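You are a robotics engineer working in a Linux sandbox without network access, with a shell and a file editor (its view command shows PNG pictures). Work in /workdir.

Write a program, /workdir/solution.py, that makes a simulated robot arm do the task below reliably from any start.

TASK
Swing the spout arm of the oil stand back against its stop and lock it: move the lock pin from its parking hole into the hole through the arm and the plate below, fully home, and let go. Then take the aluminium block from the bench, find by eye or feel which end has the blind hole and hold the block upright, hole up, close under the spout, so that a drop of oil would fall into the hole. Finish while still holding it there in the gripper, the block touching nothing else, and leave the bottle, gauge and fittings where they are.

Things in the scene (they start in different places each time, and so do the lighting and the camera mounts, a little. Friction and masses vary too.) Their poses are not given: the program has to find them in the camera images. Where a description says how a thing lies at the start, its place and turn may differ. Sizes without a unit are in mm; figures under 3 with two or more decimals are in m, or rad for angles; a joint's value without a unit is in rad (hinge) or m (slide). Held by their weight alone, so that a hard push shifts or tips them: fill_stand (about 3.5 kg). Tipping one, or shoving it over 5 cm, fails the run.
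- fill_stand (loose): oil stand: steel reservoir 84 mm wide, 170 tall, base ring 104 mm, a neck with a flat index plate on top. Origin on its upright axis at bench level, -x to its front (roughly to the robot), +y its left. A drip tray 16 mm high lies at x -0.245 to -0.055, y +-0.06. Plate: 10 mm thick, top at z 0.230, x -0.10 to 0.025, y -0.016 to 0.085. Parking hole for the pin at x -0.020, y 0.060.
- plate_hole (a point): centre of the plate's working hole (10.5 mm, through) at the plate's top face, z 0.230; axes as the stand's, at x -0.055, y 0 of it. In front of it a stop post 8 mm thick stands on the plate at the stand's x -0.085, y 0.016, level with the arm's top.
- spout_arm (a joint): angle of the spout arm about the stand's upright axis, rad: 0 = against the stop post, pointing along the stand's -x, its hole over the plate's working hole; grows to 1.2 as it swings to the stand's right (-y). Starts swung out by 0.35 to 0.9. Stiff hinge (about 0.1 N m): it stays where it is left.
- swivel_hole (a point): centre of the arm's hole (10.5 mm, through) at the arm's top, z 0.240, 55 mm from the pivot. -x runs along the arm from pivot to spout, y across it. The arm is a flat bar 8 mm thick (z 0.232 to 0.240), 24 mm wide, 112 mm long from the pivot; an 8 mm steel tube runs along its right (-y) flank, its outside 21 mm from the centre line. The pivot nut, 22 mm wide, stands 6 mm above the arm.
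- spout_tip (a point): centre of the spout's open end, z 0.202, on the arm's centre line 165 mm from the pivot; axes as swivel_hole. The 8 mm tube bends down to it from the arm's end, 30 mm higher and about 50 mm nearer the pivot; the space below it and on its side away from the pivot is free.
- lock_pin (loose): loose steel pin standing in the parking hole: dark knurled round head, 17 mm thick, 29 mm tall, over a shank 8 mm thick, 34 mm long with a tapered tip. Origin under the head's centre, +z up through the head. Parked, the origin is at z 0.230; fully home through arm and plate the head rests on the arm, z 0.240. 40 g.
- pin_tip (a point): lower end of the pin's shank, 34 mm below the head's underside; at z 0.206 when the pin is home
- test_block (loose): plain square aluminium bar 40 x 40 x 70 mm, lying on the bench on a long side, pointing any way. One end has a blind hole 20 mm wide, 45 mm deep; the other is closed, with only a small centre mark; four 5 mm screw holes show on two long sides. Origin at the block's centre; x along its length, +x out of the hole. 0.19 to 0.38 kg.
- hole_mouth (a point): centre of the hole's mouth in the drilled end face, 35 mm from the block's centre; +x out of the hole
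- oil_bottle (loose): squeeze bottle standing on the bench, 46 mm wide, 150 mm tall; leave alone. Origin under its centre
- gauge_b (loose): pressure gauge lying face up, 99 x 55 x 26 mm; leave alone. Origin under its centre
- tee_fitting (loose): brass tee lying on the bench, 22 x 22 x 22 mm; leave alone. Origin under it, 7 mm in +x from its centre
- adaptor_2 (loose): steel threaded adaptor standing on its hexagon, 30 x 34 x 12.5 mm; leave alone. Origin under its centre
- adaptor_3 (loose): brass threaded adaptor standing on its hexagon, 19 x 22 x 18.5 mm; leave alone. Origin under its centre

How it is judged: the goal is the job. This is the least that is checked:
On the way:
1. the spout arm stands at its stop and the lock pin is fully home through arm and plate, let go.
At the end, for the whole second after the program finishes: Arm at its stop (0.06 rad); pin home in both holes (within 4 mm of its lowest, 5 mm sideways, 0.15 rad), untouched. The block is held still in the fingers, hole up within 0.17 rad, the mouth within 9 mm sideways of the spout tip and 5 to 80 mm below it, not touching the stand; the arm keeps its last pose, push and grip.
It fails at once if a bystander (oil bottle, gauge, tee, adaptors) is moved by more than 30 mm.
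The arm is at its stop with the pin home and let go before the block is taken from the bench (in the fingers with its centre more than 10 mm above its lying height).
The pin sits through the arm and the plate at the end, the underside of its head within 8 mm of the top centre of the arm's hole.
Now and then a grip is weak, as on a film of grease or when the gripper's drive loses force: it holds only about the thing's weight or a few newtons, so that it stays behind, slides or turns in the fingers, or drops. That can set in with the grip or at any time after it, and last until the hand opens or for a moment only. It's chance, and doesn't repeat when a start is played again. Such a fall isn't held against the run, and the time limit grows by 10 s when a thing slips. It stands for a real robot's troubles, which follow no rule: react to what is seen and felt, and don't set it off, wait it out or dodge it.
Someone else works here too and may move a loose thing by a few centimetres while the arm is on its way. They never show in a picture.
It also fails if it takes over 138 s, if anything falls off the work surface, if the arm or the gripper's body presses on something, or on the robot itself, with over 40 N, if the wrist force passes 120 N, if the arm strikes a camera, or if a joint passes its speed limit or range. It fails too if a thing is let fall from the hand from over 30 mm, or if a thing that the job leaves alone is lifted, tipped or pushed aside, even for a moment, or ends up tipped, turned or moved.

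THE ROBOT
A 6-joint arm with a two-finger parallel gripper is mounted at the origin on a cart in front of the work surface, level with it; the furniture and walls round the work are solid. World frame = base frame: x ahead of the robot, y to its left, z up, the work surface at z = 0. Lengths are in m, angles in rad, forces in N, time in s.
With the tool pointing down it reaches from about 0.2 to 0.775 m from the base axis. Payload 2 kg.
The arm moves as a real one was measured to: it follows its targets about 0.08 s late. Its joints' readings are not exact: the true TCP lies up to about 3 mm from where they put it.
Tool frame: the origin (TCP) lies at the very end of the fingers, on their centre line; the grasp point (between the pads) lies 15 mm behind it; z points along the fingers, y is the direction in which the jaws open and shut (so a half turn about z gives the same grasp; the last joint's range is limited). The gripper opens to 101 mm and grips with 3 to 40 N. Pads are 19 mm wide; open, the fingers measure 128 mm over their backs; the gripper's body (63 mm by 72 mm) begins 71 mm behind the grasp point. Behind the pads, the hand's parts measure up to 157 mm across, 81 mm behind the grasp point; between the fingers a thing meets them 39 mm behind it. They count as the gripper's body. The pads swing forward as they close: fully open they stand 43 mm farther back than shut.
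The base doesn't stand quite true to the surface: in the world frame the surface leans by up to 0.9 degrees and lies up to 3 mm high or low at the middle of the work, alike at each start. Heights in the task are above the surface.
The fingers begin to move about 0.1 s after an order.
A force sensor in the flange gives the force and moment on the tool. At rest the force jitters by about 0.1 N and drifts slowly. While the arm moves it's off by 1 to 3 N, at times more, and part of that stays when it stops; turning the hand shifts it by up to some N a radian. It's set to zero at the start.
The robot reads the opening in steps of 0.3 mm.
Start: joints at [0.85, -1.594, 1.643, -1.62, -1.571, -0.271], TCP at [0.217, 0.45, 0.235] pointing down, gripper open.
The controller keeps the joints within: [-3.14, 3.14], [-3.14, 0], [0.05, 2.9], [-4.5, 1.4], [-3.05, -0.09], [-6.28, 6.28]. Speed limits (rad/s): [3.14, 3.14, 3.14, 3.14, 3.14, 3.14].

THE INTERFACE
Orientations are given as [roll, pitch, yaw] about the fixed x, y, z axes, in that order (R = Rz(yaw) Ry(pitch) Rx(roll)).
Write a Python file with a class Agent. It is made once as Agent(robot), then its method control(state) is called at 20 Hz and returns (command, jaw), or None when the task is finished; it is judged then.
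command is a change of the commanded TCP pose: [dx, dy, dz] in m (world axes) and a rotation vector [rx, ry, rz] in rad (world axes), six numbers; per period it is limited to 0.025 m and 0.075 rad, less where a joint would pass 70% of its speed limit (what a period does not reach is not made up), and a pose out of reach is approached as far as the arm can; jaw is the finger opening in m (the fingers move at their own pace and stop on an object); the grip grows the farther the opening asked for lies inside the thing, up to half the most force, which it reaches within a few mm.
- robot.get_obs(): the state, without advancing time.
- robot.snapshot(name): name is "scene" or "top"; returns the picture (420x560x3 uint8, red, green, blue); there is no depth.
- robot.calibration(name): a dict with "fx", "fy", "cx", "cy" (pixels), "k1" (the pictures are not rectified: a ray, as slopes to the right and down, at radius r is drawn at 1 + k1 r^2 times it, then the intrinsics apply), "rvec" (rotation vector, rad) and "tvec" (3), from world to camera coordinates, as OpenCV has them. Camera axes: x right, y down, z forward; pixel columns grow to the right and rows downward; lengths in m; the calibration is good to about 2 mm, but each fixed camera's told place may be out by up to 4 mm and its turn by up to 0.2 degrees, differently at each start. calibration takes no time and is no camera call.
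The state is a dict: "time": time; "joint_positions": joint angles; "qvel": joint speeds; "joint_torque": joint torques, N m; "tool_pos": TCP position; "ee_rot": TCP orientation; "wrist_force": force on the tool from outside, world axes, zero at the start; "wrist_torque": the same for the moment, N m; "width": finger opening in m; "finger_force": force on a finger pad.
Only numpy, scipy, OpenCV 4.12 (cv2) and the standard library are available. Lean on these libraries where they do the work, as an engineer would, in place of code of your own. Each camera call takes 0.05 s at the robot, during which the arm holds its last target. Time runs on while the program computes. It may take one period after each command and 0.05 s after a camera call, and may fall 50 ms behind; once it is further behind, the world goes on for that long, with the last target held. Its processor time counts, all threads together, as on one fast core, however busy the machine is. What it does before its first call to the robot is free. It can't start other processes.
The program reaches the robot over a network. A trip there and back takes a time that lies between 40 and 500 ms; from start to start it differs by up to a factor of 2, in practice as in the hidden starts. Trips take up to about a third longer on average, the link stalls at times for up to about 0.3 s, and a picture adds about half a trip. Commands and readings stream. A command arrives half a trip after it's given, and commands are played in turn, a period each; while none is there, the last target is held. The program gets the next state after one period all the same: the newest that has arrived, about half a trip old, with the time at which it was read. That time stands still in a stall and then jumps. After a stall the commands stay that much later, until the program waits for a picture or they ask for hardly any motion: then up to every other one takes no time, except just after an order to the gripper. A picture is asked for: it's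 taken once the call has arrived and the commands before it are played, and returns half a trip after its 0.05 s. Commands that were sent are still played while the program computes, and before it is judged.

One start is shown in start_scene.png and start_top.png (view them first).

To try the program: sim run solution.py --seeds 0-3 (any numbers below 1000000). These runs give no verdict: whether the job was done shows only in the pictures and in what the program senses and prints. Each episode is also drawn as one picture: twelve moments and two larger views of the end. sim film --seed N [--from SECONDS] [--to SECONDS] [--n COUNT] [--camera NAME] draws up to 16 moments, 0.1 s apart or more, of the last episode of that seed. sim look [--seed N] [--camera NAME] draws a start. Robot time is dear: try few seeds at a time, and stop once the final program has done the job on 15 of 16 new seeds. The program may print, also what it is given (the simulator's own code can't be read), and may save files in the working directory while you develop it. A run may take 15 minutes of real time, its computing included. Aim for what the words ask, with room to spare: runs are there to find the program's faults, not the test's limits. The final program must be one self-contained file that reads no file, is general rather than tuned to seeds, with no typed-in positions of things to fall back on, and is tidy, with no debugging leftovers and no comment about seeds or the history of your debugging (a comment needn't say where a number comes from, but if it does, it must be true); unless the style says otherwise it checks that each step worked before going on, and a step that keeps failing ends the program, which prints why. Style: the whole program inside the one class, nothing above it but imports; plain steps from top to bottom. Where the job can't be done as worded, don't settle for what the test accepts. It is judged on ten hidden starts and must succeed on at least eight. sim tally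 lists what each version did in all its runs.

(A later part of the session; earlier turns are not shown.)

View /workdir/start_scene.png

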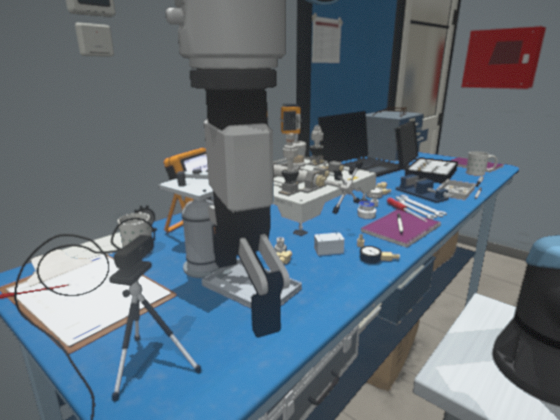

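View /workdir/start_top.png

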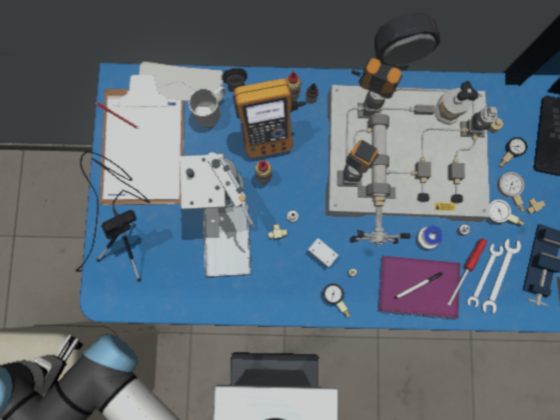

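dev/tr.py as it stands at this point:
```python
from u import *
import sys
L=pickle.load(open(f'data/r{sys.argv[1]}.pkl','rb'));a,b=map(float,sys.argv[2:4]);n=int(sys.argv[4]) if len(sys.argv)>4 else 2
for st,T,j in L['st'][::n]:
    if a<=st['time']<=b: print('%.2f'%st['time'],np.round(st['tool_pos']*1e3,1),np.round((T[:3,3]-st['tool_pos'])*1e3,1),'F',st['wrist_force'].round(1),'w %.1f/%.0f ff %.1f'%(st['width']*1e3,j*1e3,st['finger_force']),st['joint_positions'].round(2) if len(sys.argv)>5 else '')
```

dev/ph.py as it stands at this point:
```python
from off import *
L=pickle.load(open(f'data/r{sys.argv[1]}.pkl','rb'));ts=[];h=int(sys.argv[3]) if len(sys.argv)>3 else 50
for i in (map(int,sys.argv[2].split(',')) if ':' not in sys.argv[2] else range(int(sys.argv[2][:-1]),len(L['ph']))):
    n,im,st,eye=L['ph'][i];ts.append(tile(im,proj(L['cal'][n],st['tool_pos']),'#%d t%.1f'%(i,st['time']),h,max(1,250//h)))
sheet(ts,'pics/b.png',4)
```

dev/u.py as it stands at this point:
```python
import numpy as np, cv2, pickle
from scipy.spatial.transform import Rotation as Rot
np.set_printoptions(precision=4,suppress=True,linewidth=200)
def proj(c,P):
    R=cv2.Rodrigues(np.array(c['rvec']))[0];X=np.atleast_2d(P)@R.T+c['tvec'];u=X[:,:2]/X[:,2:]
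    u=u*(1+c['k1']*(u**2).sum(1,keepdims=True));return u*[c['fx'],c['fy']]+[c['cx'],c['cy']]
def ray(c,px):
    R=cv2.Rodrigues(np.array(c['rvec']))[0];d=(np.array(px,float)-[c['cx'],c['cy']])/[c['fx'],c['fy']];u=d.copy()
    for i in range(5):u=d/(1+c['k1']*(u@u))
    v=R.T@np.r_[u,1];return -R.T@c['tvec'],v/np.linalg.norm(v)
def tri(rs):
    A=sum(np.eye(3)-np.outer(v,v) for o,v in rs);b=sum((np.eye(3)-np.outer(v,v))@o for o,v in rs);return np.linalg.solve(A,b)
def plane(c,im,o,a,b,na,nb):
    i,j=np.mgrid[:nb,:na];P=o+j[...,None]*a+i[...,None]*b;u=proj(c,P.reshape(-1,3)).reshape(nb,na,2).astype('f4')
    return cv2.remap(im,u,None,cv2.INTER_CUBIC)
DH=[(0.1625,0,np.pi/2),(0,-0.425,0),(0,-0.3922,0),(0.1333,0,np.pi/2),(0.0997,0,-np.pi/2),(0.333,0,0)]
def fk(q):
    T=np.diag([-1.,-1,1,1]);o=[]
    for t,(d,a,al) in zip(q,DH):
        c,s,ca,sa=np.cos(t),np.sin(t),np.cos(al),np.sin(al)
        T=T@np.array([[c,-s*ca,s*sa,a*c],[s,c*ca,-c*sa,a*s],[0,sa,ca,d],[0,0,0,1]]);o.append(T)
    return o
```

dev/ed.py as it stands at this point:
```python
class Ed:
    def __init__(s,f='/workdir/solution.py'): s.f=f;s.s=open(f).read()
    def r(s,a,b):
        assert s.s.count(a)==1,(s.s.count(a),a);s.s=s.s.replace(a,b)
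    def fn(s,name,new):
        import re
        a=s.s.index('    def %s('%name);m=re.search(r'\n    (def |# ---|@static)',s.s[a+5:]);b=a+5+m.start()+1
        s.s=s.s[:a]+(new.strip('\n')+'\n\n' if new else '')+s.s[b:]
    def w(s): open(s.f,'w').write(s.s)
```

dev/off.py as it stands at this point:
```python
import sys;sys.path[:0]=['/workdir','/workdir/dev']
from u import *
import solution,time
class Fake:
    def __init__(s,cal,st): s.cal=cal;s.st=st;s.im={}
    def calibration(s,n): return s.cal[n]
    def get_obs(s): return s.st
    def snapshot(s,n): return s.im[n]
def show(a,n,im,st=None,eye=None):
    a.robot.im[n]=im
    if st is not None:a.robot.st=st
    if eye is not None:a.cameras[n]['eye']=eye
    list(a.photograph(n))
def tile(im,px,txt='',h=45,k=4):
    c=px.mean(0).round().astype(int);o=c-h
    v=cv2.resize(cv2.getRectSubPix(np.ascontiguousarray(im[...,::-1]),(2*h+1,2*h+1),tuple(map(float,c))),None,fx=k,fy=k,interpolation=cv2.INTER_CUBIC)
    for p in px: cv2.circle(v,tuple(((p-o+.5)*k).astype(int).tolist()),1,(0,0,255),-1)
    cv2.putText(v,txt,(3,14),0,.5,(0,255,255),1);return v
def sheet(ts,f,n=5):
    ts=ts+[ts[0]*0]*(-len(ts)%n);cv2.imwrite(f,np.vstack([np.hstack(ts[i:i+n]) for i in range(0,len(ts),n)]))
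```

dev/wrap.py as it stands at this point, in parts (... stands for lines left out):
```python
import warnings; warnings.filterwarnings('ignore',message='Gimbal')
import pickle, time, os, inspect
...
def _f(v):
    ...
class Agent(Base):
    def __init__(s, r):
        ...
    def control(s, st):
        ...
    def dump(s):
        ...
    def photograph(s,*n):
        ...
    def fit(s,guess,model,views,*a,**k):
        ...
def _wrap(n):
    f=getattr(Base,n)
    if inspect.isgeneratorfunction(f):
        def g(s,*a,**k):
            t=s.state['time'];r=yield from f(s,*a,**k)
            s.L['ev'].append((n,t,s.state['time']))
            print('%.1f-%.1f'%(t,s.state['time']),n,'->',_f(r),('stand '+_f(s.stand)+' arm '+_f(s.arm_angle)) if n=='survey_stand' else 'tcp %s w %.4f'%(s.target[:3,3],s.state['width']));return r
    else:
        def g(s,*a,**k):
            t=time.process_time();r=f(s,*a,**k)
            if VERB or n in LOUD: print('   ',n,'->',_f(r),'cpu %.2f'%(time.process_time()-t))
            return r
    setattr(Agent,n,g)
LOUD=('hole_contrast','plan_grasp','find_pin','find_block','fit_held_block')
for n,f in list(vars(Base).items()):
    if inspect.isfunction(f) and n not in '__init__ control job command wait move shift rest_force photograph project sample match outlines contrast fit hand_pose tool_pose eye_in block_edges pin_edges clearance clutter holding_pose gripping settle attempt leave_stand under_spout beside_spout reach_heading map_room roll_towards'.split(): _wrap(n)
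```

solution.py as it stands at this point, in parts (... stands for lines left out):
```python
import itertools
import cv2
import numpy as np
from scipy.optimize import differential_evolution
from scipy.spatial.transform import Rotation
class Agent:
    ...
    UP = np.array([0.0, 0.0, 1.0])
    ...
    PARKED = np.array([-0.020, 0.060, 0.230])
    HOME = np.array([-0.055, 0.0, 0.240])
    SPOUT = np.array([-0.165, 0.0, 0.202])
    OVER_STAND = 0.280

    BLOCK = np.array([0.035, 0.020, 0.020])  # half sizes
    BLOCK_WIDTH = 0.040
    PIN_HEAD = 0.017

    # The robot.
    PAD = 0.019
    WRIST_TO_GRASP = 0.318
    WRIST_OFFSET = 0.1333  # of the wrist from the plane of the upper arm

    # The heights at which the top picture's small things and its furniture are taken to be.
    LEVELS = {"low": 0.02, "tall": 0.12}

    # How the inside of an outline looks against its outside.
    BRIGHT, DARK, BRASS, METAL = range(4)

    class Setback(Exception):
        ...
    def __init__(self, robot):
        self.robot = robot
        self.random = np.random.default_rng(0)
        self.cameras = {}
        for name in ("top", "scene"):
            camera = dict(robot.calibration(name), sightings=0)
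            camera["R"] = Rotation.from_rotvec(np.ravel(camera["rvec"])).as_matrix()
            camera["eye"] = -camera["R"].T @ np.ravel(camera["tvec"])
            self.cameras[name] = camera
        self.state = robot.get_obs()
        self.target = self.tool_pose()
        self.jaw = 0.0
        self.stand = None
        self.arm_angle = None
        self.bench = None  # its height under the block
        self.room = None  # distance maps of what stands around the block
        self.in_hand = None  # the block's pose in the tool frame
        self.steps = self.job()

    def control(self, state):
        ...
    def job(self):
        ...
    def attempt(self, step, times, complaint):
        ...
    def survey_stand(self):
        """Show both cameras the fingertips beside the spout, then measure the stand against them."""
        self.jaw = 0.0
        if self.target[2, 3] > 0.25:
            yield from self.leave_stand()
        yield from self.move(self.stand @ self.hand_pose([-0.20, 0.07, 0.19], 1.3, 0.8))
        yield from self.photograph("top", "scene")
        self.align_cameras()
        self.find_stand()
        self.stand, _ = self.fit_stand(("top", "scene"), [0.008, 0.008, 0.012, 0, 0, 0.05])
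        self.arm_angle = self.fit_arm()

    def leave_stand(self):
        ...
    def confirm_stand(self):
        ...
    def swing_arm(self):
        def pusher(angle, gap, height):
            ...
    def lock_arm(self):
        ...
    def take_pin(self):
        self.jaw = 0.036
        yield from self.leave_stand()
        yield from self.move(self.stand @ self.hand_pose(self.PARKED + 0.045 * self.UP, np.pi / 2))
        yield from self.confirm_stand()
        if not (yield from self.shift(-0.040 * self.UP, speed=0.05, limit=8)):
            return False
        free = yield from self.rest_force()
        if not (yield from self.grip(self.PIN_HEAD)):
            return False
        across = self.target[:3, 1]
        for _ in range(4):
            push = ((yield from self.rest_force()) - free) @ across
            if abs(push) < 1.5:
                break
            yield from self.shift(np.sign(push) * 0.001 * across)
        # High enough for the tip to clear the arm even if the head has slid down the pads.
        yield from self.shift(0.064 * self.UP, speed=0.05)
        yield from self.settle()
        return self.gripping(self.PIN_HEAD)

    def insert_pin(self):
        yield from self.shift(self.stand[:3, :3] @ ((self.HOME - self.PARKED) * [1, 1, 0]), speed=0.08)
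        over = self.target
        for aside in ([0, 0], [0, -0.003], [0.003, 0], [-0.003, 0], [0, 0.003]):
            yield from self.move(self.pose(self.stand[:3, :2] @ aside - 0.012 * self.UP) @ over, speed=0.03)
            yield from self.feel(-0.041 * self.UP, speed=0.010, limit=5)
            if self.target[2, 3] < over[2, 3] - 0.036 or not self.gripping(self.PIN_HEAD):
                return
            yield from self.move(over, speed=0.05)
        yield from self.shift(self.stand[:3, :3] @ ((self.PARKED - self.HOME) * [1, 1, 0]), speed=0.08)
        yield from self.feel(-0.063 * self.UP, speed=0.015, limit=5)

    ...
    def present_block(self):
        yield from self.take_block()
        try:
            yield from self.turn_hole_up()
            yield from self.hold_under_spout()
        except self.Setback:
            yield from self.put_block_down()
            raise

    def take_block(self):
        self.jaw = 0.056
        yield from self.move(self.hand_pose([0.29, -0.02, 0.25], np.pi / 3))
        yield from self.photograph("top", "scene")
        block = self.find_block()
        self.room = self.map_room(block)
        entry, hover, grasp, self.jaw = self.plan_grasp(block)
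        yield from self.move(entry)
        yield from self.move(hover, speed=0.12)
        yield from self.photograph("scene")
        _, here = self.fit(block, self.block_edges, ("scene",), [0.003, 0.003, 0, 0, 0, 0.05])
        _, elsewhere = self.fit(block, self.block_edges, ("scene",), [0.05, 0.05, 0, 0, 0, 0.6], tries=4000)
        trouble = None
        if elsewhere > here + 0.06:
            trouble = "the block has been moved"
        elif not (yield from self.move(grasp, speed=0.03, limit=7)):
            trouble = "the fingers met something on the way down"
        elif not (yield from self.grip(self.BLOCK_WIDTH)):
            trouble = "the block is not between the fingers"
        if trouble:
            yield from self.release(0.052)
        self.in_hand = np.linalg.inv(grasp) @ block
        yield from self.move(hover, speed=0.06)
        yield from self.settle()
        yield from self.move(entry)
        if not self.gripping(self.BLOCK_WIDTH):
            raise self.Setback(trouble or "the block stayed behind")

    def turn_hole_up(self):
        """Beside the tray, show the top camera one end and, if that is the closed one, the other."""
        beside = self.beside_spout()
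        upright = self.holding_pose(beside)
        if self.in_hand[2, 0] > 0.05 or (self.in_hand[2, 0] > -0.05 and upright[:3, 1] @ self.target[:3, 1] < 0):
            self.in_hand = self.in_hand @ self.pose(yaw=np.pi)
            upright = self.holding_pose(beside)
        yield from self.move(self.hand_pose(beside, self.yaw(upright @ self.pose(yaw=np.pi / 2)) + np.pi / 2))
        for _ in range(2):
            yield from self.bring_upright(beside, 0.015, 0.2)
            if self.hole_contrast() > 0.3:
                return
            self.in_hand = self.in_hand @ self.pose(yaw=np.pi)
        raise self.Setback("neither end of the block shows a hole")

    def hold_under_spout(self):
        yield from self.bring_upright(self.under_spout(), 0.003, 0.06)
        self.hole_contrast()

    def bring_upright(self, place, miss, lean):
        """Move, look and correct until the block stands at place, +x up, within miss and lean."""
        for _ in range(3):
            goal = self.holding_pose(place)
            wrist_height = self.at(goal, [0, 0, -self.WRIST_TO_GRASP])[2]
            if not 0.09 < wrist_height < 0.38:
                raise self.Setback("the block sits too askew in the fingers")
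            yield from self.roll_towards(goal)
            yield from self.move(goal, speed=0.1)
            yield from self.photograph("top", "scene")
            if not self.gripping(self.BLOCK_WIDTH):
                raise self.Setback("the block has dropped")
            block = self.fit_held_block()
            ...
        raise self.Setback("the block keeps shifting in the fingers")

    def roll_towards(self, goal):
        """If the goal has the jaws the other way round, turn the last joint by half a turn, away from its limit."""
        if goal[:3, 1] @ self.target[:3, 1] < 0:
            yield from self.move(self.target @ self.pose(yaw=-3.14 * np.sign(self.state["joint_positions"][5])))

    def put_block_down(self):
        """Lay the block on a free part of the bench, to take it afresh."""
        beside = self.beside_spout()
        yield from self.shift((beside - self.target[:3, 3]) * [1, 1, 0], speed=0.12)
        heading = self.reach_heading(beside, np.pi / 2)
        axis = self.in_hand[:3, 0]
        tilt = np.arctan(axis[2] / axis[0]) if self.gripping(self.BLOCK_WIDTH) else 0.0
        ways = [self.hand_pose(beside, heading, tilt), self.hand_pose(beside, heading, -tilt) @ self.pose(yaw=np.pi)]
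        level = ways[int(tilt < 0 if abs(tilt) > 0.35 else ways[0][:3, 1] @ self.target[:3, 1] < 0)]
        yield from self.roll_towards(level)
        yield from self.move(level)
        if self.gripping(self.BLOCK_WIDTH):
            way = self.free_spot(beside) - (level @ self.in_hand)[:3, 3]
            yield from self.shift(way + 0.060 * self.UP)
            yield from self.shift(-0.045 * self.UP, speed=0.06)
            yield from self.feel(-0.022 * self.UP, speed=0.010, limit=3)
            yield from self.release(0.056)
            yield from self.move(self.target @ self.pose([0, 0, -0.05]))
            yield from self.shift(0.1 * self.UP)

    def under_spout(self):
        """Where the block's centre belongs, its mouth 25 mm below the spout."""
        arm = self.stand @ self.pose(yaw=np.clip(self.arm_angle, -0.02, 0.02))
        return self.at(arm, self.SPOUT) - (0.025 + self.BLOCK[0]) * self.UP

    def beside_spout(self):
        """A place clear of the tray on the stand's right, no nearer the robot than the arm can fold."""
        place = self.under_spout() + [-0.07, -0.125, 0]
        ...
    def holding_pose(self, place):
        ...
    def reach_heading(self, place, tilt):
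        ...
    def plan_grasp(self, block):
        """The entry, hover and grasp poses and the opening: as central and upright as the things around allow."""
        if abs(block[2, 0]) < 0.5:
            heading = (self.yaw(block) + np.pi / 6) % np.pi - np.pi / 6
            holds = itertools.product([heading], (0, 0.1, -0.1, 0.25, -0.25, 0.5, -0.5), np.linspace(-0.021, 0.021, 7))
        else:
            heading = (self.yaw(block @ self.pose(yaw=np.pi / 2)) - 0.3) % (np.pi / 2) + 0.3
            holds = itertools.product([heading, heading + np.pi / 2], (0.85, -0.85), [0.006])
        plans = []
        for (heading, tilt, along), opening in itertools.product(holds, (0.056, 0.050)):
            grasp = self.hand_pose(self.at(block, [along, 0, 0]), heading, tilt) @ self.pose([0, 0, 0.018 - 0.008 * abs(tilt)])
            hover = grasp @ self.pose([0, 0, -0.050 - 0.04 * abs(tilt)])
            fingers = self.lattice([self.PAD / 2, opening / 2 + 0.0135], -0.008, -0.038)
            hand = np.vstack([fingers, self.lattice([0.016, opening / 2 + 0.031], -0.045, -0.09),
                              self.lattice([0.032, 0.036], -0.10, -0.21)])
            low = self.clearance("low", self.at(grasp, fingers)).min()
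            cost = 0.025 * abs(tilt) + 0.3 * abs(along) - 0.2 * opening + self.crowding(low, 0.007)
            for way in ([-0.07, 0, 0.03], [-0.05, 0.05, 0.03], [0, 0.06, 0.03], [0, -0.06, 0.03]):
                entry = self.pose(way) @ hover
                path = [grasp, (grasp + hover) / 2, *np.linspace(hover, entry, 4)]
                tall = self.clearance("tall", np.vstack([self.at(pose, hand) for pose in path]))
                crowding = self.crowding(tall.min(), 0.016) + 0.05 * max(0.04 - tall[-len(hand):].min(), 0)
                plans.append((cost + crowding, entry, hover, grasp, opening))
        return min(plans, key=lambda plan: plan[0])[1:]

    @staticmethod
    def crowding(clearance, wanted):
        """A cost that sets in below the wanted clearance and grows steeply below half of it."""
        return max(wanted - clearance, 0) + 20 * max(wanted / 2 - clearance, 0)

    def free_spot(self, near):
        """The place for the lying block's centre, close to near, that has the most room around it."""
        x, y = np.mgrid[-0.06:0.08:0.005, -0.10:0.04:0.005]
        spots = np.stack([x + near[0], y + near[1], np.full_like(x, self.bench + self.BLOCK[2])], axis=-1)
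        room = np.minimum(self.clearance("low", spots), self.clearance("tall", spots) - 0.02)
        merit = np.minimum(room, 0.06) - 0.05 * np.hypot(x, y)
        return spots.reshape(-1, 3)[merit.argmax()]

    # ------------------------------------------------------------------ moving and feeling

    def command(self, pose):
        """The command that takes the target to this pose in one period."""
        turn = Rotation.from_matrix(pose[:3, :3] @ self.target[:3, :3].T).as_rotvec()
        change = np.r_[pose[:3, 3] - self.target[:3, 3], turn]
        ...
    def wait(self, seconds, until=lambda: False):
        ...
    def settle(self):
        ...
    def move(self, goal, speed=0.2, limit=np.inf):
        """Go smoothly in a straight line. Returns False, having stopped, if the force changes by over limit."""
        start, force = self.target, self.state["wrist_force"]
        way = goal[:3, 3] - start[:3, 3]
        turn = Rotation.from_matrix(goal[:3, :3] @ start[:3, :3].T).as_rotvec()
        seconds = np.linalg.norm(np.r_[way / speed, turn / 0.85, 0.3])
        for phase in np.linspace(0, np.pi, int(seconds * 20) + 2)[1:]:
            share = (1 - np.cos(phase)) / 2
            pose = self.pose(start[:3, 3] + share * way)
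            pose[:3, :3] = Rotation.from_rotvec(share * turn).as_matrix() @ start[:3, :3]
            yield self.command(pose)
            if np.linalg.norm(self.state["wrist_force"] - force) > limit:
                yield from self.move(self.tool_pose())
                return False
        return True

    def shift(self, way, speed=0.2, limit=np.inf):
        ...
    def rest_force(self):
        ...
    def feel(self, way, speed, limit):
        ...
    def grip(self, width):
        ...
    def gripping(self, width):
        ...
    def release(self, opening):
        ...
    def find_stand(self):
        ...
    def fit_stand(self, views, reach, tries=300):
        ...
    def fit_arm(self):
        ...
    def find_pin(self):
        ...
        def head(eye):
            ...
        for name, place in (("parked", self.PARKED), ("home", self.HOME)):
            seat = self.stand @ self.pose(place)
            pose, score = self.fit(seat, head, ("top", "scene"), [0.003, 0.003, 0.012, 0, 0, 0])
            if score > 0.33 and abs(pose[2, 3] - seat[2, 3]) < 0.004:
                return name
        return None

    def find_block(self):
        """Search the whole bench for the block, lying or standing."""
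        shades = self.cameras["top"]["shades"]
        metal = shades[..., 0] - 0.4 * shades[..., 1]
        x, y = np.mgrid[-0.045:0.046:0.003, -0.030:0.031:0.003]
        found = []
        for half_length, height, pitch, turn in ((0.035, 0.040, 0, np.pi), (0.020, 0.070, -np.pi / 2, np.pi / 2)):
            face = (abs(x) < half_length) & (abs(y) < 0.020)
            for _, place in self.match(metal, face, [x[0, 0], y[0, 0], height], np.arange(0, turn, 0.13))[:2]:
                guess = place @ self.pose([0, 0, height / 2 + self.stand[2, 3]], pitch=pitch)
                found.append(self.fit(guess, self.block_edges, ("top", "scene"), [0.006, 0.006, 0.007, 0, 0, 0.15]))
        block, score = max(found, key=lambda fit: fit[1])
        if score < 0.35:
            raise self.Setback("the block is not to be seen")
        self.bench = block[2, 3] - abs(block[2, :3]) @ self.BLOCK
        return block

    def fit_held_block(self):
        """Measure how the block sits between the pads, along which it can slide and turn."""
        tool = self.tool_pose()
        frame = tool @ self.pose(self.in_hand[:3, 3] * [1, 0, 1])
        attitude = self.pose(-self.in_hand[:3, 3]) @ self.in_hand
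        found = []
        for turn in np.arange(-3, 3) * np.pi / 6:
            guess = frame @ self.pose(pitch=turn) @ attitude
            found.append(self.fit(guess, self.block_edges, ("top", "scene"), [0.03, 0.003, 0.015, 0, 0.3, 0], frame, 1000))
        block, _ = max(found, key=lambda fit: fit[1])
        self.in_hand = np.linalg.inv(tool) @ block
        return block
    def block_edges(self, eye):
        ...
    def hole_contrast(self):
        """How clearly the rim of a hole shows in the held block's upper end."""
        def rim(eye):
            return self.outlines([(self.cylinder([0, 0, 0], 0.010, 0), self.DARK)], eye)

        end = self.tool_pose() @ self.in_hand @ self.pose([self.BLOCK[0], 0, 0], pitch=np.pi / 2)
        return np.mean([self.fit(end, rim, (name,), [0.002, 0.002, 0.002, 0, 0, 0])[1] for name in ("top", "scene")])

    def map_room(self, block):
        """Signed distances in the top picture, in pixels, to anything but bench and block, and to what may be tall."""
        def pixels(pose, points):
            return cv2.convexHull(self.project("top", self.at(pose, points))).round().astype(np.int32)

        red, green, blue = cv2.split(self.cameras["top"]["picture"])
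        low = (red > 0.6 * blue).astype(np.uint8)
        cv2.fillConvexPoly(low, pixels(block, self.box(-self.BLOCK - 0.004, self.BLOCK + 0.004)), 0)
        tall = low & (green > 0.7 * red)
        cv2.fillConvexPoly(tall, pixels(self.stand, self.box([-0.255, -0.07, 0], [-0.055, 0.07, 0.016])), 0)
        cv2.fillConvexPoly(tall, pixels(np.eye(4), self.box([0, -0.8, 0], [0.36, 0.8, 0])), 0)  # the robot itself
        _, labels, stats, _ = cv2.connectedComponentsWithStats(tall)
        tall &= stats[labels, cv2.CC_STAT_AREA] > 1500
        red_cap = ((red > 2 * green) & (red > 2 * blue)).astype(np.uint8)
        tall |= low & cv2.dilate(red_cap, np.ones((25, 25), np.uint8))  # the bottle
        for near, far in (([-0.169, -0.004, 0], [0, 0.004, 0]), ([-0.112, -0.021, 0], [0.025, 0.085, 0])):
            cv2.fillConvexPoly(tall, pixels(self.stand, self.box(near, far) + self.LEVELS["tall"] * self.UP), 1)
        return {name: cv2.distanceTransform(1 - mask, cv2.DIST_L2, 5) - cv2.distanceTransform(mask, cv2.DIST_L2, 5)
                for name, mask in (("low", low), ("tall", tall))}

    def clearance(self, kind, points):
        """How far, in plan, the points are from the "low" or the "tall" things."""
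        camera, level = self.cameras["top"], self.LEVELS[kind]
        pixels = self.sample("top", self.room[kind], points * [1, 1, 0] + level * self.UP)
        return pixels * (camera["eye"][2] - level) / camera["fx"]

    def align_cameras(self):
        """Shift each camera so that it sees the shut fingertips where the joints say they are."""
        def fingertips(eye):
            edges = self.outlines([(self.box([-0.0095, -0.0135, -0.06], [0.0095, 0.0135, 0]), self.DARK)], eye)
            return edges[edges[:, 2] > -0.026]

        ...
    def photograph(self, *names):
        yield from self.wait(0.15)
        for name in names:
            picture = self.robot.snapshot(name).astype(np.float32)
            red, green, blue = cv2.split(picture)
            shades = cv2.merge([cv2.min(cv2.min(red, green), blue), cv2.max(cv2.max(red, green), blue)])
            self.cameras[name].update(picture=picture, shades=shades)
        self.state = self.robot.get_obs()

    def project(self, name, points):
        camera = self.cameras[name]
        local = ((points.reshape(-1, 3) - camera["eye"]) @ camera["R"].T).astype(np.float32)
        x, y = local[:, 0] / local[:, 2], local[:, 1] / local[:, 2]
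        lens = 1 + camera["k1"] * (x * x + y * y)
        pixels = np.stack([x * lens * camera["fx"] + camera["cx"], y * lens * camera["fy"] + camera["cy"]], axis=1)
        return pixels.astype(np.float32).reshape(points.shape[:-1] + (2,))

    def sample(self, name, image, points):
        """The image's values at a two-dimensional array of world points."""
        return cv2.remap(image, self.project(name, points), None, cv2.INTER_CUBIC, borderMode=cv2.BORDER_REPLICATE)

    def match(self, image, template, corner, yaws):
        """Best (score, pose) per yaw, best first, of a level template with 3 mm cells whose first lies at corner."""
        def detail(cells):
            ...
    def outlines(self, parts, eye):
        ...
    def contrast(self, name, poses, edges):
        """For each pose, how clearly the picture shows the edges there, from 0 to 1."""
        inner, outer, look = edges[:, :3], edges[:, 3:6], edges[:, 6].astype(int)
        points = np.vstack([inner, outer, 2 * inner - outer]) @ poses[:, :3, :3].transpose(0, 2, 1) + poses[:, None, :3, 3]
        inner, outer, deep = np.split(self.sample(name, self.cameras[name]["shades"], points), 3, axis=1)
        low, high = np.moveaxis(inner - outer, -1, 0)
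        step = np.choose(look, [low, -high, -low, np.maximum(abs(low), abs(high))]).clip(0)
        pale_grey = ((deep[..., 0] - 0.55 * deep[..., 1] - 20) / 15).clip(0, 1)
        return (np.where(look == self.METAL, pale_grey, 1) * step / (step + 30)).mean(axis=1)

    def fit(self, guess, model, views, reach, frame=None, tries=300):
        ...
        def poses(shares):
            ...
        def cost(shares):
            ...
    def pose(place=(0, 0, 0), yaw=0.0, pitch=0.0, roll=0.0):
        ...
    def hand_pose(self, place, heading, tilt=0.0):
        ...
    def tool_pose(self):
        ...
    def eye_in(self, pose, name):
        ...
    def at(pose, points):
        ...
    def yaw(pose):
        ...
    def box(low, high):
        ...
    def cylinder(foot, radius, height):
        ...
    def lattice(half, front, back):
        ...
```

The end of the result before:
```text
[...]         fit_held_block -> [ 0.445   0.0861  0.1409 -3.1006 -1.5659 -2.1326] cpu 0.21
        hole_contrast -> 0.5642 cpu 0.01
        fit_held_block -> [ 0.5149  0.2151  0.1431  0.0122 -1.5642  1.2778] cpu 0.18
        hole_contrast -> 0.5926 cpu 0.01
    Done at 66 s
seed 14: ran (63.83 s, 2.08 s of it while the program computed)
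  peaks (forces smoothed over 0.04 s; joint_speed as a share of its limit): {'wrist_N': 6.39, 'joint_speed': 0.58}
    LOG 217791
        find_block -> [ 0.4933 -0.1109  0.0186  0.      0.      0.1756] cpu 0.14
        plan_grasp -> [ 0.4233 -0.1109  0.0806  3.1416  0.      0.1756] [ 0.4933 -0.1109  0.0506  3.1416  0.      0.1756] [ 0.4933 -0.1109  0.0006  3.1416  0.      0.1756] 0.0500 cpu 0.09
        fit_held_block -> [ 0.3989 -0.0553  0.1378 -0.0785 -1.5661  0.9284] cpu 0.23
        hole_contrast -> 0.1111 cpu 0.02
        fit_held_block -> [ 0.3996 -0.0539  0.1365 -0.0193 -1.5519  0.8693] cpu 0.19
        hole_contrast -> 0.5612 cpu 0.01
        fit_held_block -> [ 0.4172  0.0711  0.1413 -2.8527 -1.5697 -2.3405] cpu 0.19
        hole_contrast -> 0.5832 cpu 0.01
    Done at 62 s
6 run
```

```bash
cd /workdir; python3 dev/tr.py 435967 43.5 48.5 3; python3 dev/ph.py 718358 12: 45; grep -n -A45 "LOG 718358" data/all.log | tail -22 | cut -c1-150; cat > dev/ff.py <<'E'
from u import *
import glob,sys
for f in sorted(glob.glob('data/r*.pkl')):
    L=pickle.load(open(f,'rb'));r=[(s['time'],s['finger_force'],s['width']) for s,T,j in L['st'] if s['width']-j>.005 and 0.05<s['finger_force']<12]
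    if len(r)>10: r=np.array(r);print(f,len(r),r[[5,len(r)//2,-5]].ravel())
E
python3 dev/ff.py
```

View /workdir/pics/b.png

```text
43.63 [ 518.5 -106.5   51.9] [-0.   0.  -0.4] F [-1.   0.6  0.2] w 50.0/50 ff 0.0 
43.79 [ 518.5 -106.5   51.9] [-0.  -0.  -2.6] F [-0.8  0.6  0.3] w 50.0/50 ff 0.0 
43.92 [ 518.5 -106.5   51.9] [-0.  -0.  -6.5] F [-0.8  0.8  0.1] w 50.0/50 ff 0.0 
44.07 [ 518.5 -106.5   51.9] [ -0.    0.  -11.8] F [-0.8  0.7  0.3] w 50.0/50 ff 0.0 
44.21 [ 518.6 -106.5   51.4] [ -0.    0.  -17.6] F [-0.6  1.2  0.1] w 50.0/50 ff 0.0 
44.38 [ 518.6 -106.5   48.5] [ -0.    0.  -21.6] F [-0.5  0.1  0.5] w 50.0/50 ff 0.0 
44.52 [ 518.6 -106.5   44.6] [ -0.    0.  -24.5] F [-0.2  0.8  1.4] w 50.0/50 ff 0.0 
44.68 [ 518.6 -106.5   38.7] [ -0.   0. -25.] F [-0.8  0.9  0.4] w 50.0/50 ff 0.0 
44.80 [ 518.5 -106.5   33.7] [ -0.    0.  -25.3] F [-0.4  0.6  0.6] w 50.0/50 ff 0.0 
44.98 [ 518.5 -106.5   25.4] [ -0.   -0.  -20.8] F [-0.4  0.5  0.4] w 50.0/50 ff 0.0 
45.10 [ 518.5 -106.5   20.1] [ -0.    0.  -17.8] F [-0.7  1.   1.1] w 50.0/50 ff 0.0 
45.29 [ 518.5 -106.5   12.2] [  0.   -0.  -10.3] F [-1.   0.7  0.9] w 50.0/50 ff 0.0 
45.44 [ 518.5 -106.5    7.2] [ 0.  -0.  -5.3] F [-0.6  0.4  0.9] w 50.0/46 ff 0.0 
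45.59 [ 518.5 -106.5    3.8] [ 0.  -0.  -1.9] F [-0.7  0.8  0.7] w 50.0/41 ff 0.0 
45.70 [ 518.5 -106.5    2.4] [ 0.  -0.  -0.5] F [-0.6  0.4  0.6] w 50.0/36 ff 0.0 
45.88 [ 518.5 -106.5    1.9] [ 0. -0.  0.] F [-0.6  0.7  0.6] w 48.0/32 ff 0.0 
45.97 [ 518.5 -106.5    1.9] [ 0. -0.  0.] F [-0.6  0.5  0.4] w 45.7/30 ff 0.0 
46.20 [ 518.7 -106.6    2. ] [-0.1  0.1 -0.1] F [-3.1  1.5  8.5] w 40.0/30 ff 7.3 
46.30 [ 518.8 -106.7    2.2] [-0.2  0.1  3. ] F [-1.1  0.7  4.7] w 39.8/30 ff 18.5 
46.43 [ 518.8 -106.7    2.2] [-0.2  0.1 12.2] F [-1.3  0.9  4.7] w 39.8/30 ff 18.5 
46.61 [ 518.8 -106.7    2.2] [-0.2  0.1 24.7] F [-1.2  0.9  4.9] w 39.8/30 ff 18.5 
46.75 [ 518.7 -106.6    2.2] [-0.2  0.1 37.2] F [-0.5  0.5  0.3] w 39.8/30 ff 20.7 
46.94 [ 518.2 -106.4    7.2] [ 0.3 -0.1 41.3] F [-1.4  1.1 -3.2] w 39.8/30 ff 20.2 
47.09 [ 518.5 -106.5   16.7] [ 0.1 -0.  35.2] F [-0.7  0.8 -1.8] w 39.5/30 ff 19.3 
47.23 [ 518.2 -106.4   22.5] [ 0.4 -0.2 29.4] F [-1.   1.3 -2.9] w 39.5/30 ff 19.3 
47.40 [ 518.4 -106.4   36.5] [ 0.2 -0.1 15.4] F [-0.8  0.7 -2.1] w 38.3/30 ff 18.9 
47.52 [ 518.6 -106.6   45.4] [-0.1  0.   6.5] F [-0.4  0.5 -0. ] w 30.4/30 ff 0.0 
47.66 [ 518.6 -106.6   50.9] [-0.1  0.   1. ] F [-0.3  0.4  0.8] w 30.4/30 ff 0.0 
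47.84 [ 518.6 -106.5   51.9] [-14.5   0.    6.1] F [-1.   0.3  0.1] w 30.4/30 ff 0.0 
47.96 [ 518.5 -106.5   51.9] [-45.8  -0.   19.6] F [-0.8  0.4  0. ] w 30.4/30 ff 0.0 
48.12 [ 518.5 -106.5   51.9] [-68.3  -0.   29.3] F [-0.9  0.3  0.3] w 30.4/30 ff 0.0 
48.24 [ 516.6 -106.5   52.5] [-70.1   1.1  31.5] F [0.2 0.4 0.1] w 30.4/56 ff 0.0 
48.40 [ 495.4 -106.5   61.6] [-59.    6.6  33.2] F [ 0.6  1.  -0.1] w 30.4/56 ff 0.0 
349-    47.6-53.3 bring_upright -> None tcp [ 0.4611 -0.0691  0.1185] w 0.0398
350-        hole_contrast -> 0.5675 cpu 0.01
351-    44.3-53.3 turn_hole_up -> None tcp [ 0.4611 -0.0691  0.1185] w 0.0398
352-        fit_held_block -> [ 0.5166  0.0424  0.1623 -3.1376 -1.5538 -2.2558] cpu 0.21
353-        fit_held_block -> [ 0.5187  0.0424  0.1406 -3.0329 -1.5703 -2.3604] cpu 0.18
354-    53.3-57.8 bring_upright -> None tcp [0.5317 0.0546 0.1019] w 0.0398
355-        hole_contrast -> 0.4187 cpu 0.01
356-    53.3-57.8 hold_under_spout -> None tcp [0.5317 0.0546 0.1019] w 0.0398
357-    34.0-57.8 present_block -> None tcp [0.5317 0.0546 0.1019] w 0.0398
358-    Done at 58 s
359-seed 1 drawn, picture: /workdir/pics/film_11_1.png
360-1 run
361-seed 9: ran (73.21 s, 2.27 s of it while the program computed)
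362-  peaks (forces smoothed over 0.04 s; joint_speed as a share of its limit): {'wrist_N': 4.64, 'joint_speed': 0.52}; upsets: ['test_block was moved
363-  printed:
364-    LOG 294226
365-    0.6-4.3 survey_stand -> None stand [ 0.5919  0.1309 -0.0017  0.      0.      0.0912] arm 0.3720
366-    6.5-7.4 confirm_stand -> None tcp [0.5438 0.0594 0.2783] w -0.0000
367-    10.1-11.9 feel -> True tcp [0.5221 0.0902 0.2221] w -0.0000
368-    12.7-16.0 survey_stand -> None stand [ 0.5931  0.131  -0.0019  0.      0.      0.1009] arm -0.0200
369-    4.3-16.0 swing_arm -> None tcp [0.3864 0.1824 0.1883] w -0.0000
370-        find_pin -> parked cpu 0.01
data/r354984.pkl 179 [23.7     4.4479  0.0165 27.875   4.5127  0.0165 32.0917  4.5148  0.0165]
```

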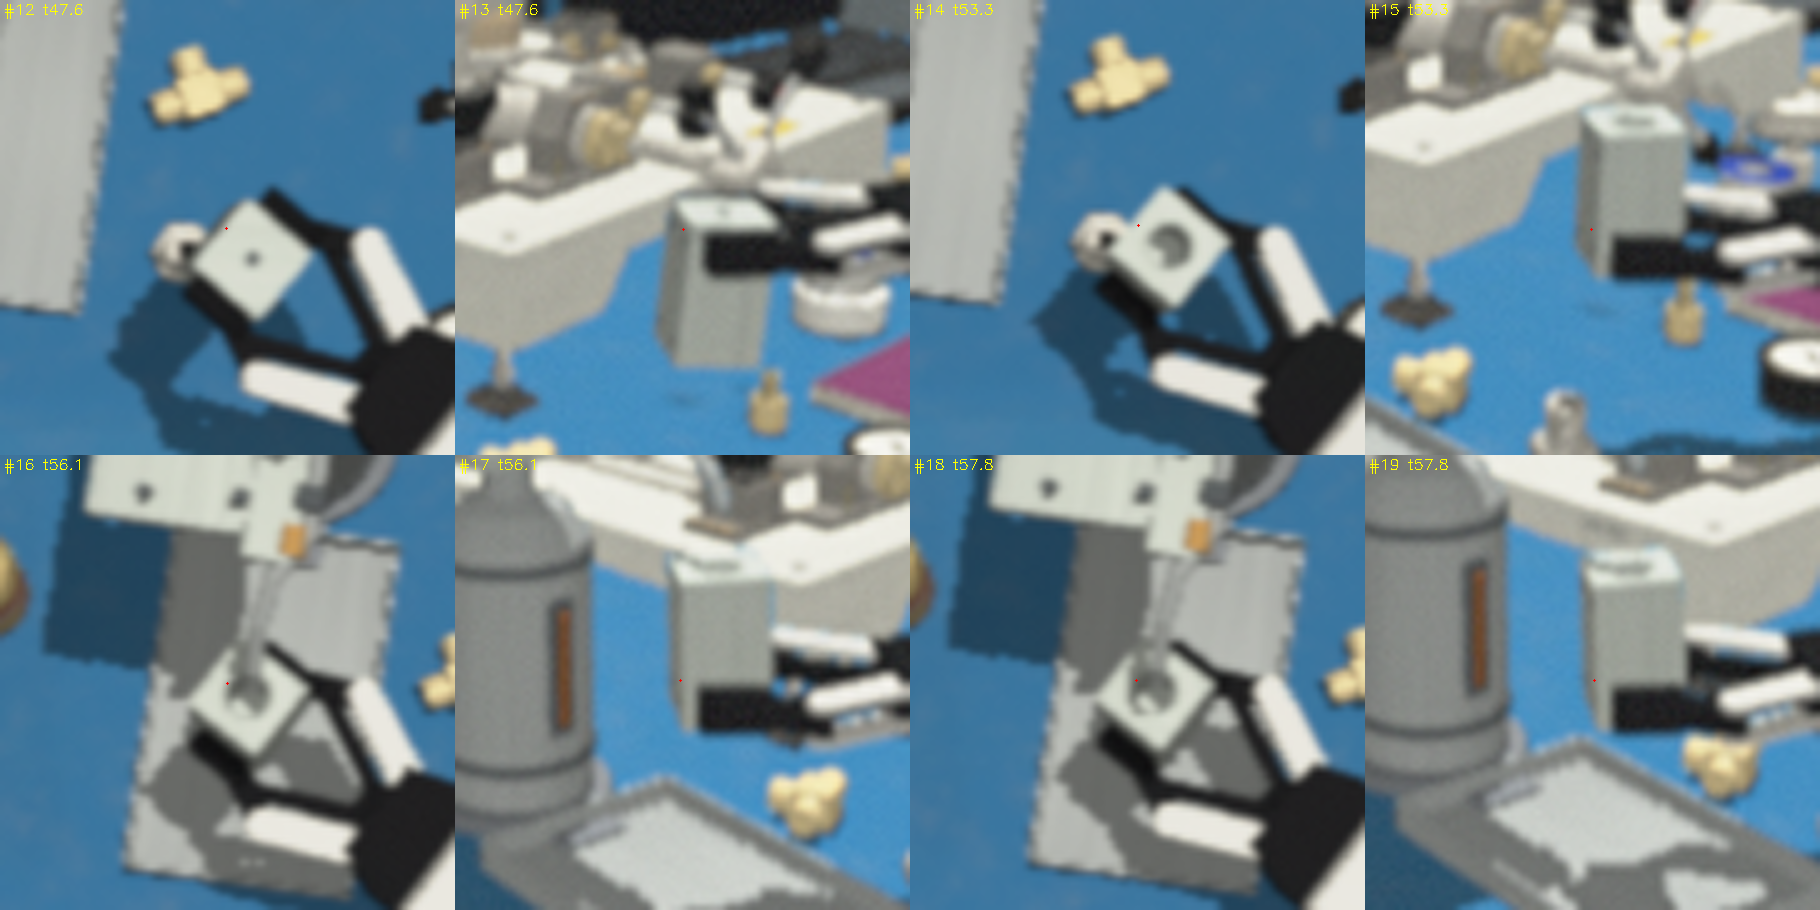

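```bash
cd /workdir/dev; python3 - <<'E'
from ed import *
e=Ed()
e.fn('fit_held_block','''
    def fit_held_block(self, hole_up):
        """The block's pose between the pads, along which it may have slid and turned."""
        def edges(eye):
            return np.vstack([self.block_edges(eye), *[self.hole_edges(eye)] * 2 * hole_up])

        tool = self.tool_pose()
        side = np.sign(self.eye_in(tool, "scene")[1])
        finger = self.box([-0.012, 0.020 * side, -0.08], [0.012, 0.034 * side, -0.003])
        cv2.fillConvexPoly(self.cameras["scene"]["shades"], self.silhouette("scene", tool, finger), (np.nan, np.nan))
        expected, pads = tool @ self.in_hand, tool @ self.pose([0, 0, -self.GRASP_DEPTH])
        block, score = self.fit(expected, edges, ("top", "scene"), [0.007, 0.004, 0.005, 0, 0.12, 0], pads)
        found = [(block, score + 0.04)]
        for turn in np.linspace(-np.pi / 2, np.pi / 2, 7):
            guess = pads @ self.pose(pitch=turn) @ np.linalg.inv(pads) @ expected
            found.append(self.fit(guess, edges, ("top", "scene"), [0.03, 0.003, 0.02, 0, 0.3, 0], pads, 1000))
        return max(found, key=lambda fit: fit[1])[0]
''')
e.fn('hole_contrast','''
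    def hole_edges(self, eye):
        rim = self.at(self.pose(pitch=np.pi / 2), self.cylinder([0, 0, self.BLOCK[0]], 0.010, 0))
        return self.outlines([(rim, self.DARK)], eye)

    def hole_contrast(self):
        """How clearly the rim of a hole shows in the held block's upper end."""
        block = self.tool_pose() @ self.in_hand
        return np.mean([self.fit(block, self.hole_edges, (name,), [0.002, 0.002, 0.002, 0, 0, 0])[1] for name in self.cameras])
''')
e.r('''        return (np.where(look == self.METAL, pale_grey, 1) * step / (step + 30)).mean(axis=1)''','''        scores = np.where(look == self.METAL, pale_grey, 1) * step / (step + 30)
        return np.nan_to_num(scores, nan=0.4).mean(axis=1)  # a probe behind a finger counts neither way''')
e.r('''    def sample(self''','''    def silhouette(self, name, pose, points):
        return cv2.convexHull(self.project(name, self.at(pose, points))).round().astype(np.int32)

    def sample(self''')
e.fn('map_room','''
    def map_room(self, block):
        """Signed distances in the top picture, in pixels, to all things but the block, and to the tall ones."""
        def paint(mask, value, pose, near, far):
            cv2.fillConvexPoly(mask, self.silhouette("top", pose, self.box(near, far)), value)

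        red, green, blue = cv2.split(self.cameras["top"]["picture"])
        low = (red > 0.6 * blue).astype(np.uint8)  # the bench is blue
        paint(low, 0, block, -self.BLOCK - 0.004, self.BLOCK + 0.004)
        paint(low, 0, self.stand, [-0.240, -0.055, 0.016], [-0.060, 0.055, 0.016])  # the tray's floor
        tall = low & (green > 0.7 * red)
        paint(tall, 0, self.stand, [-0.255, -0.07, 0], [-0.055, 0.07, 0.016])  # the tray
        paint(tall, 0, np.eye(4), [0, -0.8, 0], [0.36, 0.8, 0])  # the robot itself
        _, labels, stats, _ = cv2.connectedComponentsWithStats(tall)
        tall &= stats[labels, cv2.CC_STAT_AREA] > 1500
        red_cap = ((red > 2 * green) & (red > 2 * blue)).astype(np.uint8)
        tall |= low & cv2.dilate(red_cap, np.ones((25, 25), np.uint8))  # the bottle
        level = self.LEVELS["tall"]
        paint(tall, 1, self.stand, [-0.169, -0.004, level], [0, 0.004, level])  # the spout
        paint(tall, 1, self.stand, [-0.112, -0.021, level], [0.025, 0.085, level])  # the plate and the arm
        return {name: cv2.distanceTransform(1 - mask, cv2.DIST_L2, 5) - cv2.distanceTransform(mask, cv2.DIST_L2, 5)
                for name, mask in (("low", low), ("tall", tall))}
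''')
e.fn('find_block','''
    def find_block(self):
        """Search the bench for the block, lying or standing, and failing that the tray."""
        shades, views = self.cameras["top"]["shades"], ("top", "scene")
        metal = shades[..., 0] - 0.4 * shades[..., 1]
        x, y = np.mgrid[-0.045:0.046:0.003, -0.030:0.031:0.003]
        lying = self.pose([0, 0, self.stand[2, 3] + 0.020])
        standing = self.pose([0, 0, self.stand[2, 3] + 0.035], pitch=-np.pi / 2)
        found = []
        for rest, half_length, height, turn in ((lying, 0.035, 0.040, np.pi), (standing, 0.020, 0.070, np.pi / 2)):
            face = (abs(x) < half_length) & (abs(y) < 0.020)
            for _, place in self.match(metal, face, [x[0, 0], y[0, 0], height], np.arange(0, turn, 0.13))[:3]:
                found.append(self.fit(place @ rest, self.block_edges, views, [0.006, 0.006, 0.007, 0, 0, 0.15]))
        if max(score for _, score in found) < 0.5:
            for rest, yaws in ((lying, np.arange(6)), (standing, np.arange(3))):
                for yaw in yaws * np.pi / 6:
                    guess = self.pose(self.at(self.stand, [-0.15, 0, 0]) * [1, 1, 0] + 0.003 * self.UP, yaw) @ rest
                    guess, _ = self.fit(guess, self.block_edges, views, [0.075, 0.06, 0, 0, 0, 0.3], tries=3000)
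                    found.append(self.fit(guess, self.block_edges, views, [0.004, 0.004, 0.005, 0, 0, 0.1]))
        block, score = max(found, key=lambda fit: fit[1])
        if score < 0.4:
            raise self.Setback("the block is not to be seen")
        return block
''')
e.fn('take_block','''
    def take_block(self):
        self.jaw = 0.056
        yield from self.move(self.hand_pose(self.OUT_OF_VIEW, np.pi / 3))
        yield from self.photograph("top", "scene")
        block = self.find_block()
        self.room = self.map_room(block)
        entry, hover, grasp, opening = self.plan_grasp(block)
        self.in_hand = np.linalg.inv(grasp) @ block
        self.jaw = opening
        yield from self.move(entry)
        yield from self.move(hover, speed=0.08)
        trouble = None
        if not (yield from self.confirm_block(block)):
            trouble = "the block has been moved"
        elif not (yield from self.move(grasp, speed=0.03, limit=7)):
            trouble = "the fingers met something on the way down"
        elif not (yield from self.grip(self.BLOCK_WIDTH)):
            trouble = "the block is not between the fingers"
            yield from self.release(opening)
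        yield from self.move(hover, speed=0.06)
        # High enough to pass over the fittings even if the block swings down in the fingers.
        yield from self.shift(0.04 * self.UP, speed=0.1)
        yield from self.move(self.pose(0.02 * self.UP) @ entry, speed=0.12)
        if not self.gripping(self.BLOCK_WIDTH):
            raise self.Setback(trouble or "the block slipped out on lifting")

    def confirm_block(self, block):
        """A last look before reaching down. A doubt that both cameras have since cleared is not raised again."""
        yield from self.photograph("scene")
        _, here = self.fit(block, self.block_edges, ("scene",), [0.003, 0.003, 0, 0, 0, 0.05])
        other, elsewhere = self.fit(block, self.block_edges, ("scene",), [0.05, 0.05, 0, 0, 0, 0.4], tries=6000)
        if elsewhere < here + 0.06 or any(np.allclose([block[:3, 3], other[:3, 3]], doubt, atol=0.005) for doubt in self.doubts):
            return True
        self.doubts.append([block[:3, 3], other[:3, 3]])
        return False
''')
e.r("        self.bench = None  # its height under the block\n","        self.doubts = []  # where the block was expected, and where it seemed to be instead\n")
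e.fn('turn_hole_up','''
    def turn_hole_up(self):
        """Beside the tray, show the cameras one end and, if that is the closed one, the other."""
        beside, end_over_end = self.beside_spout(), self.pose(yaw=np.pi)
        slant = self.in_hand[2, 0]
        if slant > 0.05 or (slant > -0.05 and self.jaws_reversed(self.holding_pose(beside))):
            self.in_hand = self.in_hand @ end_over_end
        jaws = self.holding_pose(beside)[:3, 1]
        yield from self.move(self.hand_pose(beside, np.arctan2(jaws[0], -jaws[1])), speed=0.15)
        for _ in range(2):
            yield from self.bring_upright(beside, hole_up=False)
            if self.hole_contrast() > 0.3:
                return
            self.in_hand = self.in_hand @ end_over_end
        raise self.Setback("neither end of the block shows a hole")
''')
e.fn('hold_under_spout','''
    def hold_under_spout(self):
        place = self.under_spout()
        for _ in range(4):
            block = yield from self.bring_upright(place, hole_up=True)
            if self.hole_contrast() < 0.25:
                raise self.Setback("the hole does not show under the spout")
            miss = self.at(block, [self.BLOCK[0], 0, 0]) - place - self.BLOCK[0] * self.UP
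            if np.linalg.norm(miss[:2]) < 0.003 and abs(miss[2]) < 0.005 and block[2, 0] > np.cos(0.06):
                return
        raise self.Setback("the block keeps shifting in the fingers")
''')
e.fn('bring_upright','''
    def bring_upright(self, place, hole_up):
        """Take the block to place with its +x up, check that it is still firmly held, and return its pose as seen."""
        goal = self.holding_pose(place)
        wrist_height = self.at(goal, [0, 0, -self.WRIST_TO_GRASP])[2]
        if not 0.085 < wrist_height < 0.40:
            raise self.Setback("this grip cannot turn that end up")
        yield from self.roll_towards(goal)
        yield from self.move(goal, speed=0.1)
        yield from self.photograph("top", "scene")
        if not self.gripping(self.BLOCK_WIDTH):
            raise self.Setback("the block has dropped")
        block = self.fit_held_block(hole_up)
        slip = np.linalg.inv(self.tool_pose() @ self.in_hand) @ block
        self.in_hand = self.in_hand @ slip
        self.state = self.robot.get_obs()
        if np.linalg.norm(slip[:3, 3]) > 0.010 or slip[0, 0] < np.cos(0.18) or self.state["finger_force"] < 8:
            raise self.Setback("the grip on the block is weak")
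        return block
''')
e.fn('roll_towards','''
    def jaws_reversed(self, goal):
        return goal[:3, 1] @ self.target[:3, 1] < 0

    def roll_towards(self, goal):
        """If the goal has the jaws the other way round, turn the last joint by half a turn, away from its limit."""
        if self.jaws_reversed(goal):
            yield from self.move(self.target @ self.pose(yaw=-np.copysign(3.14, self.state["joint_positions"][5])))
''')
e.fn('put_block_down','''
    def put_block_down(self):
        """Draw back from the spout and, if the block is still held, set it on a free part of the bench."""
        beside = self.beside_spout()
        yield from self.shift((beside - self.target[:3, 3]) * [1, 1, 0], speed=0.12)
        heading = self.reach_heading(beside, np.pi / 2)
        tilt = np.arctan(self.in_hand[2, 0] / self.in_hand[0, 0])
        if abs(tilt) > 1.0:  # the hand would lie too flat, so the block is stood on end
            tilt -= np.copysign(np.pi / 2, tilt)
        level = self.hand_pose(beside, heading, tilt)
        if tilt < -0.15 or (tilt < 0.15 and self.jaws_reversed(level)):
            level = self.hand_pose(beside, heading, -tilt) @ self.pose(yaw=np.pi)
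        yield from self.roll_towards(level)
        yield from self.move(level)
        if self.gripping(self.BLOCK_WIDTH):
            yield from self.shift(self.free_spot(beside) - (level @ self.in_hand)[:3, 3], speed=0.12)
            # It may have turned further, so the bench is felt for from above its longest reach.
            yield from self.shift((0.06 - self.target[2, 3]) * self.UP, speed=0.1)
            yield from self.feel((self.stand[2, 3] - 0.065) * self.UP, speed=0.012, limit=3)
            yield from self.release(0.056)
            yield from self.move(self.target @ self.pose([0, 0, -0.07]))
            yield from self.shift(0.06 * self.UP)
''')
e.fn('free_spot','''
    def free_spot(self, near):
        """The point close to near, and level with it, that has the most room on the bench below."""
        x, y = np.mgrid[-0.06:0.08:0.005, -0.10:0.04:0.005]
        spots = near + np.stack([x, y, 0 * x], axis=-1)
        room = np.minimum(self.clearance("low", spots), self.clearance("tall", spots) - 0.03)
        merit = np.minimum(room, 0.06) - 0.05 * np.hypot(x, y)
        return spots.reshape(-1, 3)[merit.argmax()]
''')
e.r("0.018 - 0.008 * abs(tilt)","self.GRASP_DEPTH - 0.008 * abs(tilt)")
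e.r("    PAD = 0.019\n","    PAD = 0.019\n    GRASP_DEPTH = 0.018  # of the block's centre behind the TCP\n    OUT_OF_VIEW = (0.29, -0.02, 0.25)  # a TCP place from which the arm hides none of the work\n")
e.r("turn / 0.85","turn / 0.8")
e.r('''        self.state = self.robot.get_obs()

    def project''','''        self.state = self.robot.get_obs()
        at_rest = np.abs(self.state["qvel"]).max() < 0.01
        if at_rest and not np.allclose(self.tool_pose(), self.target, atol=0.004):
            self.target = self.tool_pose()  # the controller has cut a command short

    def project''')
e.r("yield from self.shift(-0.040 * self.UP, speed=0.05, limit=8)","yield from self.move(self.stand @ self.hand_pose(self.PARKED + 0.005 * self.UP, np.pi / 2), speed=0.05, limit=8)")
e.r("speed=0.010, limit=5)","speed=0.010, limit=4)")
e.w()
w=Ed('wrap.py');w.r("gripping settle","gripping hole_edges silhouette jaws_reversed settle");w.w()
E
cd ..; cat > dev/t4.py <<'E'
from off import *
import glob
for f in sorted(glob.glob('data/r*.pkl')):
    L=pickle.load(open(f,'rb'));F=L['fit']
    idx=sorted({i for w,i,*_ in F if w=='fit_held_block' and L['ph'][i][0]=='top'})
    if not idx: continue
    print(f,'hover',['%.2f'%x[3] for x in F if x[0] in('take_block','confirm_block')],'pin',['%.2f/%.4f'%(x[3],x[4][2,3]) for x in F if x[0]=='find_pin'][::2],'align %.2f'%min(x[3] for x in F if x[0]=='align_cameras'),'blk',['%.2f'%x[3] for x in F if x[0]=='find_block'][:8:2])
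    a=solution.Agent(Fake(L['cal'],L['ph'][0][2]));fit=a.fit;R=[]
    def g(*x,**k): R.append(fit(*x,**k));return R[-1]
    a.fit=g;up=False
    for i in idx:
        for p in L['ph'][i:i+2]:show(a,*p)
        if not up: a.in_hand=np.linalg.inv(a.tool_pose())@max([x for x in F if x[0]=='fit_held_block' and x[1]==i],key=lambda x:x[3])[4]
        R.clear();b=a.fit_held_block(up);d=np.linalg.inv(a.tool_pose()@a.in_hand)@b
        fl=max([s for p,s in R if np.linalg.norm(p[:3,3]-R[0][0][:3,3])>.008 or p[:3,0]@R[0][0][:3,0]<.98]);t=R[0][1]
        a.in_hand=a.in_hand@d;h=a.hole_contrast();print('     ',up,'true %.2f false %.2f'%(t,fl),d[:3,3]*1e3,'%.3f hole %.2f'%(d[2,0],h));up=h>.3
E
python3 dev/t4.py
```

```text
data/r217791.pkl hover ['0.36', '0.36'] pin ['0.71/0.2285', '0.22/0.2273', '0.66/0.2397'] align 0.72 blk ['0.63', '0.63', '0.41', '0.40']
      False true 0.64 false 0.45 [-1.1362  0.0698 -0.1414] 0.013 hole 0.11
Traceback (most recent call last):
  File "/workdir/dev/t4.py", line 14, in <module>
    R.clear();b=a.fit_held_block(up);d=np.linalg.inv(a.tool_pose()@a.in_hand)@b
                ~~~~~~~~~~~~~~~~^^^^
  File "/workdir/solution.py", line 528, in fit_held_block
    block, score = self.fit(expected, edges, ("top", "scene"), [0.007, 0.004, 0.005, 0, 0.12, 0], pads)
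                   ~~~~~~~~^^^^^^^^^^^^^^^^^^^^^^^^^^^^^^^^^^^^^^^^^^^^^^^^^^^^^^^^^^^^^^^^^^^^^^^^^^^^
  File "/workdir/dev/t4.py", line 9, in g
    def g(*x,**k): R.append(fit(*x,**k));return R[-1]
                            ~~~^^^^^^^^
  File "/workdir/solution.py", line 676, in fit
    edges = {name: model(self.eye_in(guess, name)) for name in views}
                   ~~~~~^^^^^^^^^^^^^^^^^^^^^^^^^^
  File "/workdir/solution.py", line 521, in edges
    return np.vstack([self.block_edges(eye), *[self.hole_edges(eye)] * 2 * hole_up])
                                              ~~~~~~~~~~~~~~~~~~~~~~~~~~~^~~~~~~~~
TypeError: can't multiply sequence by non-int of type 'numpy.bool'
```

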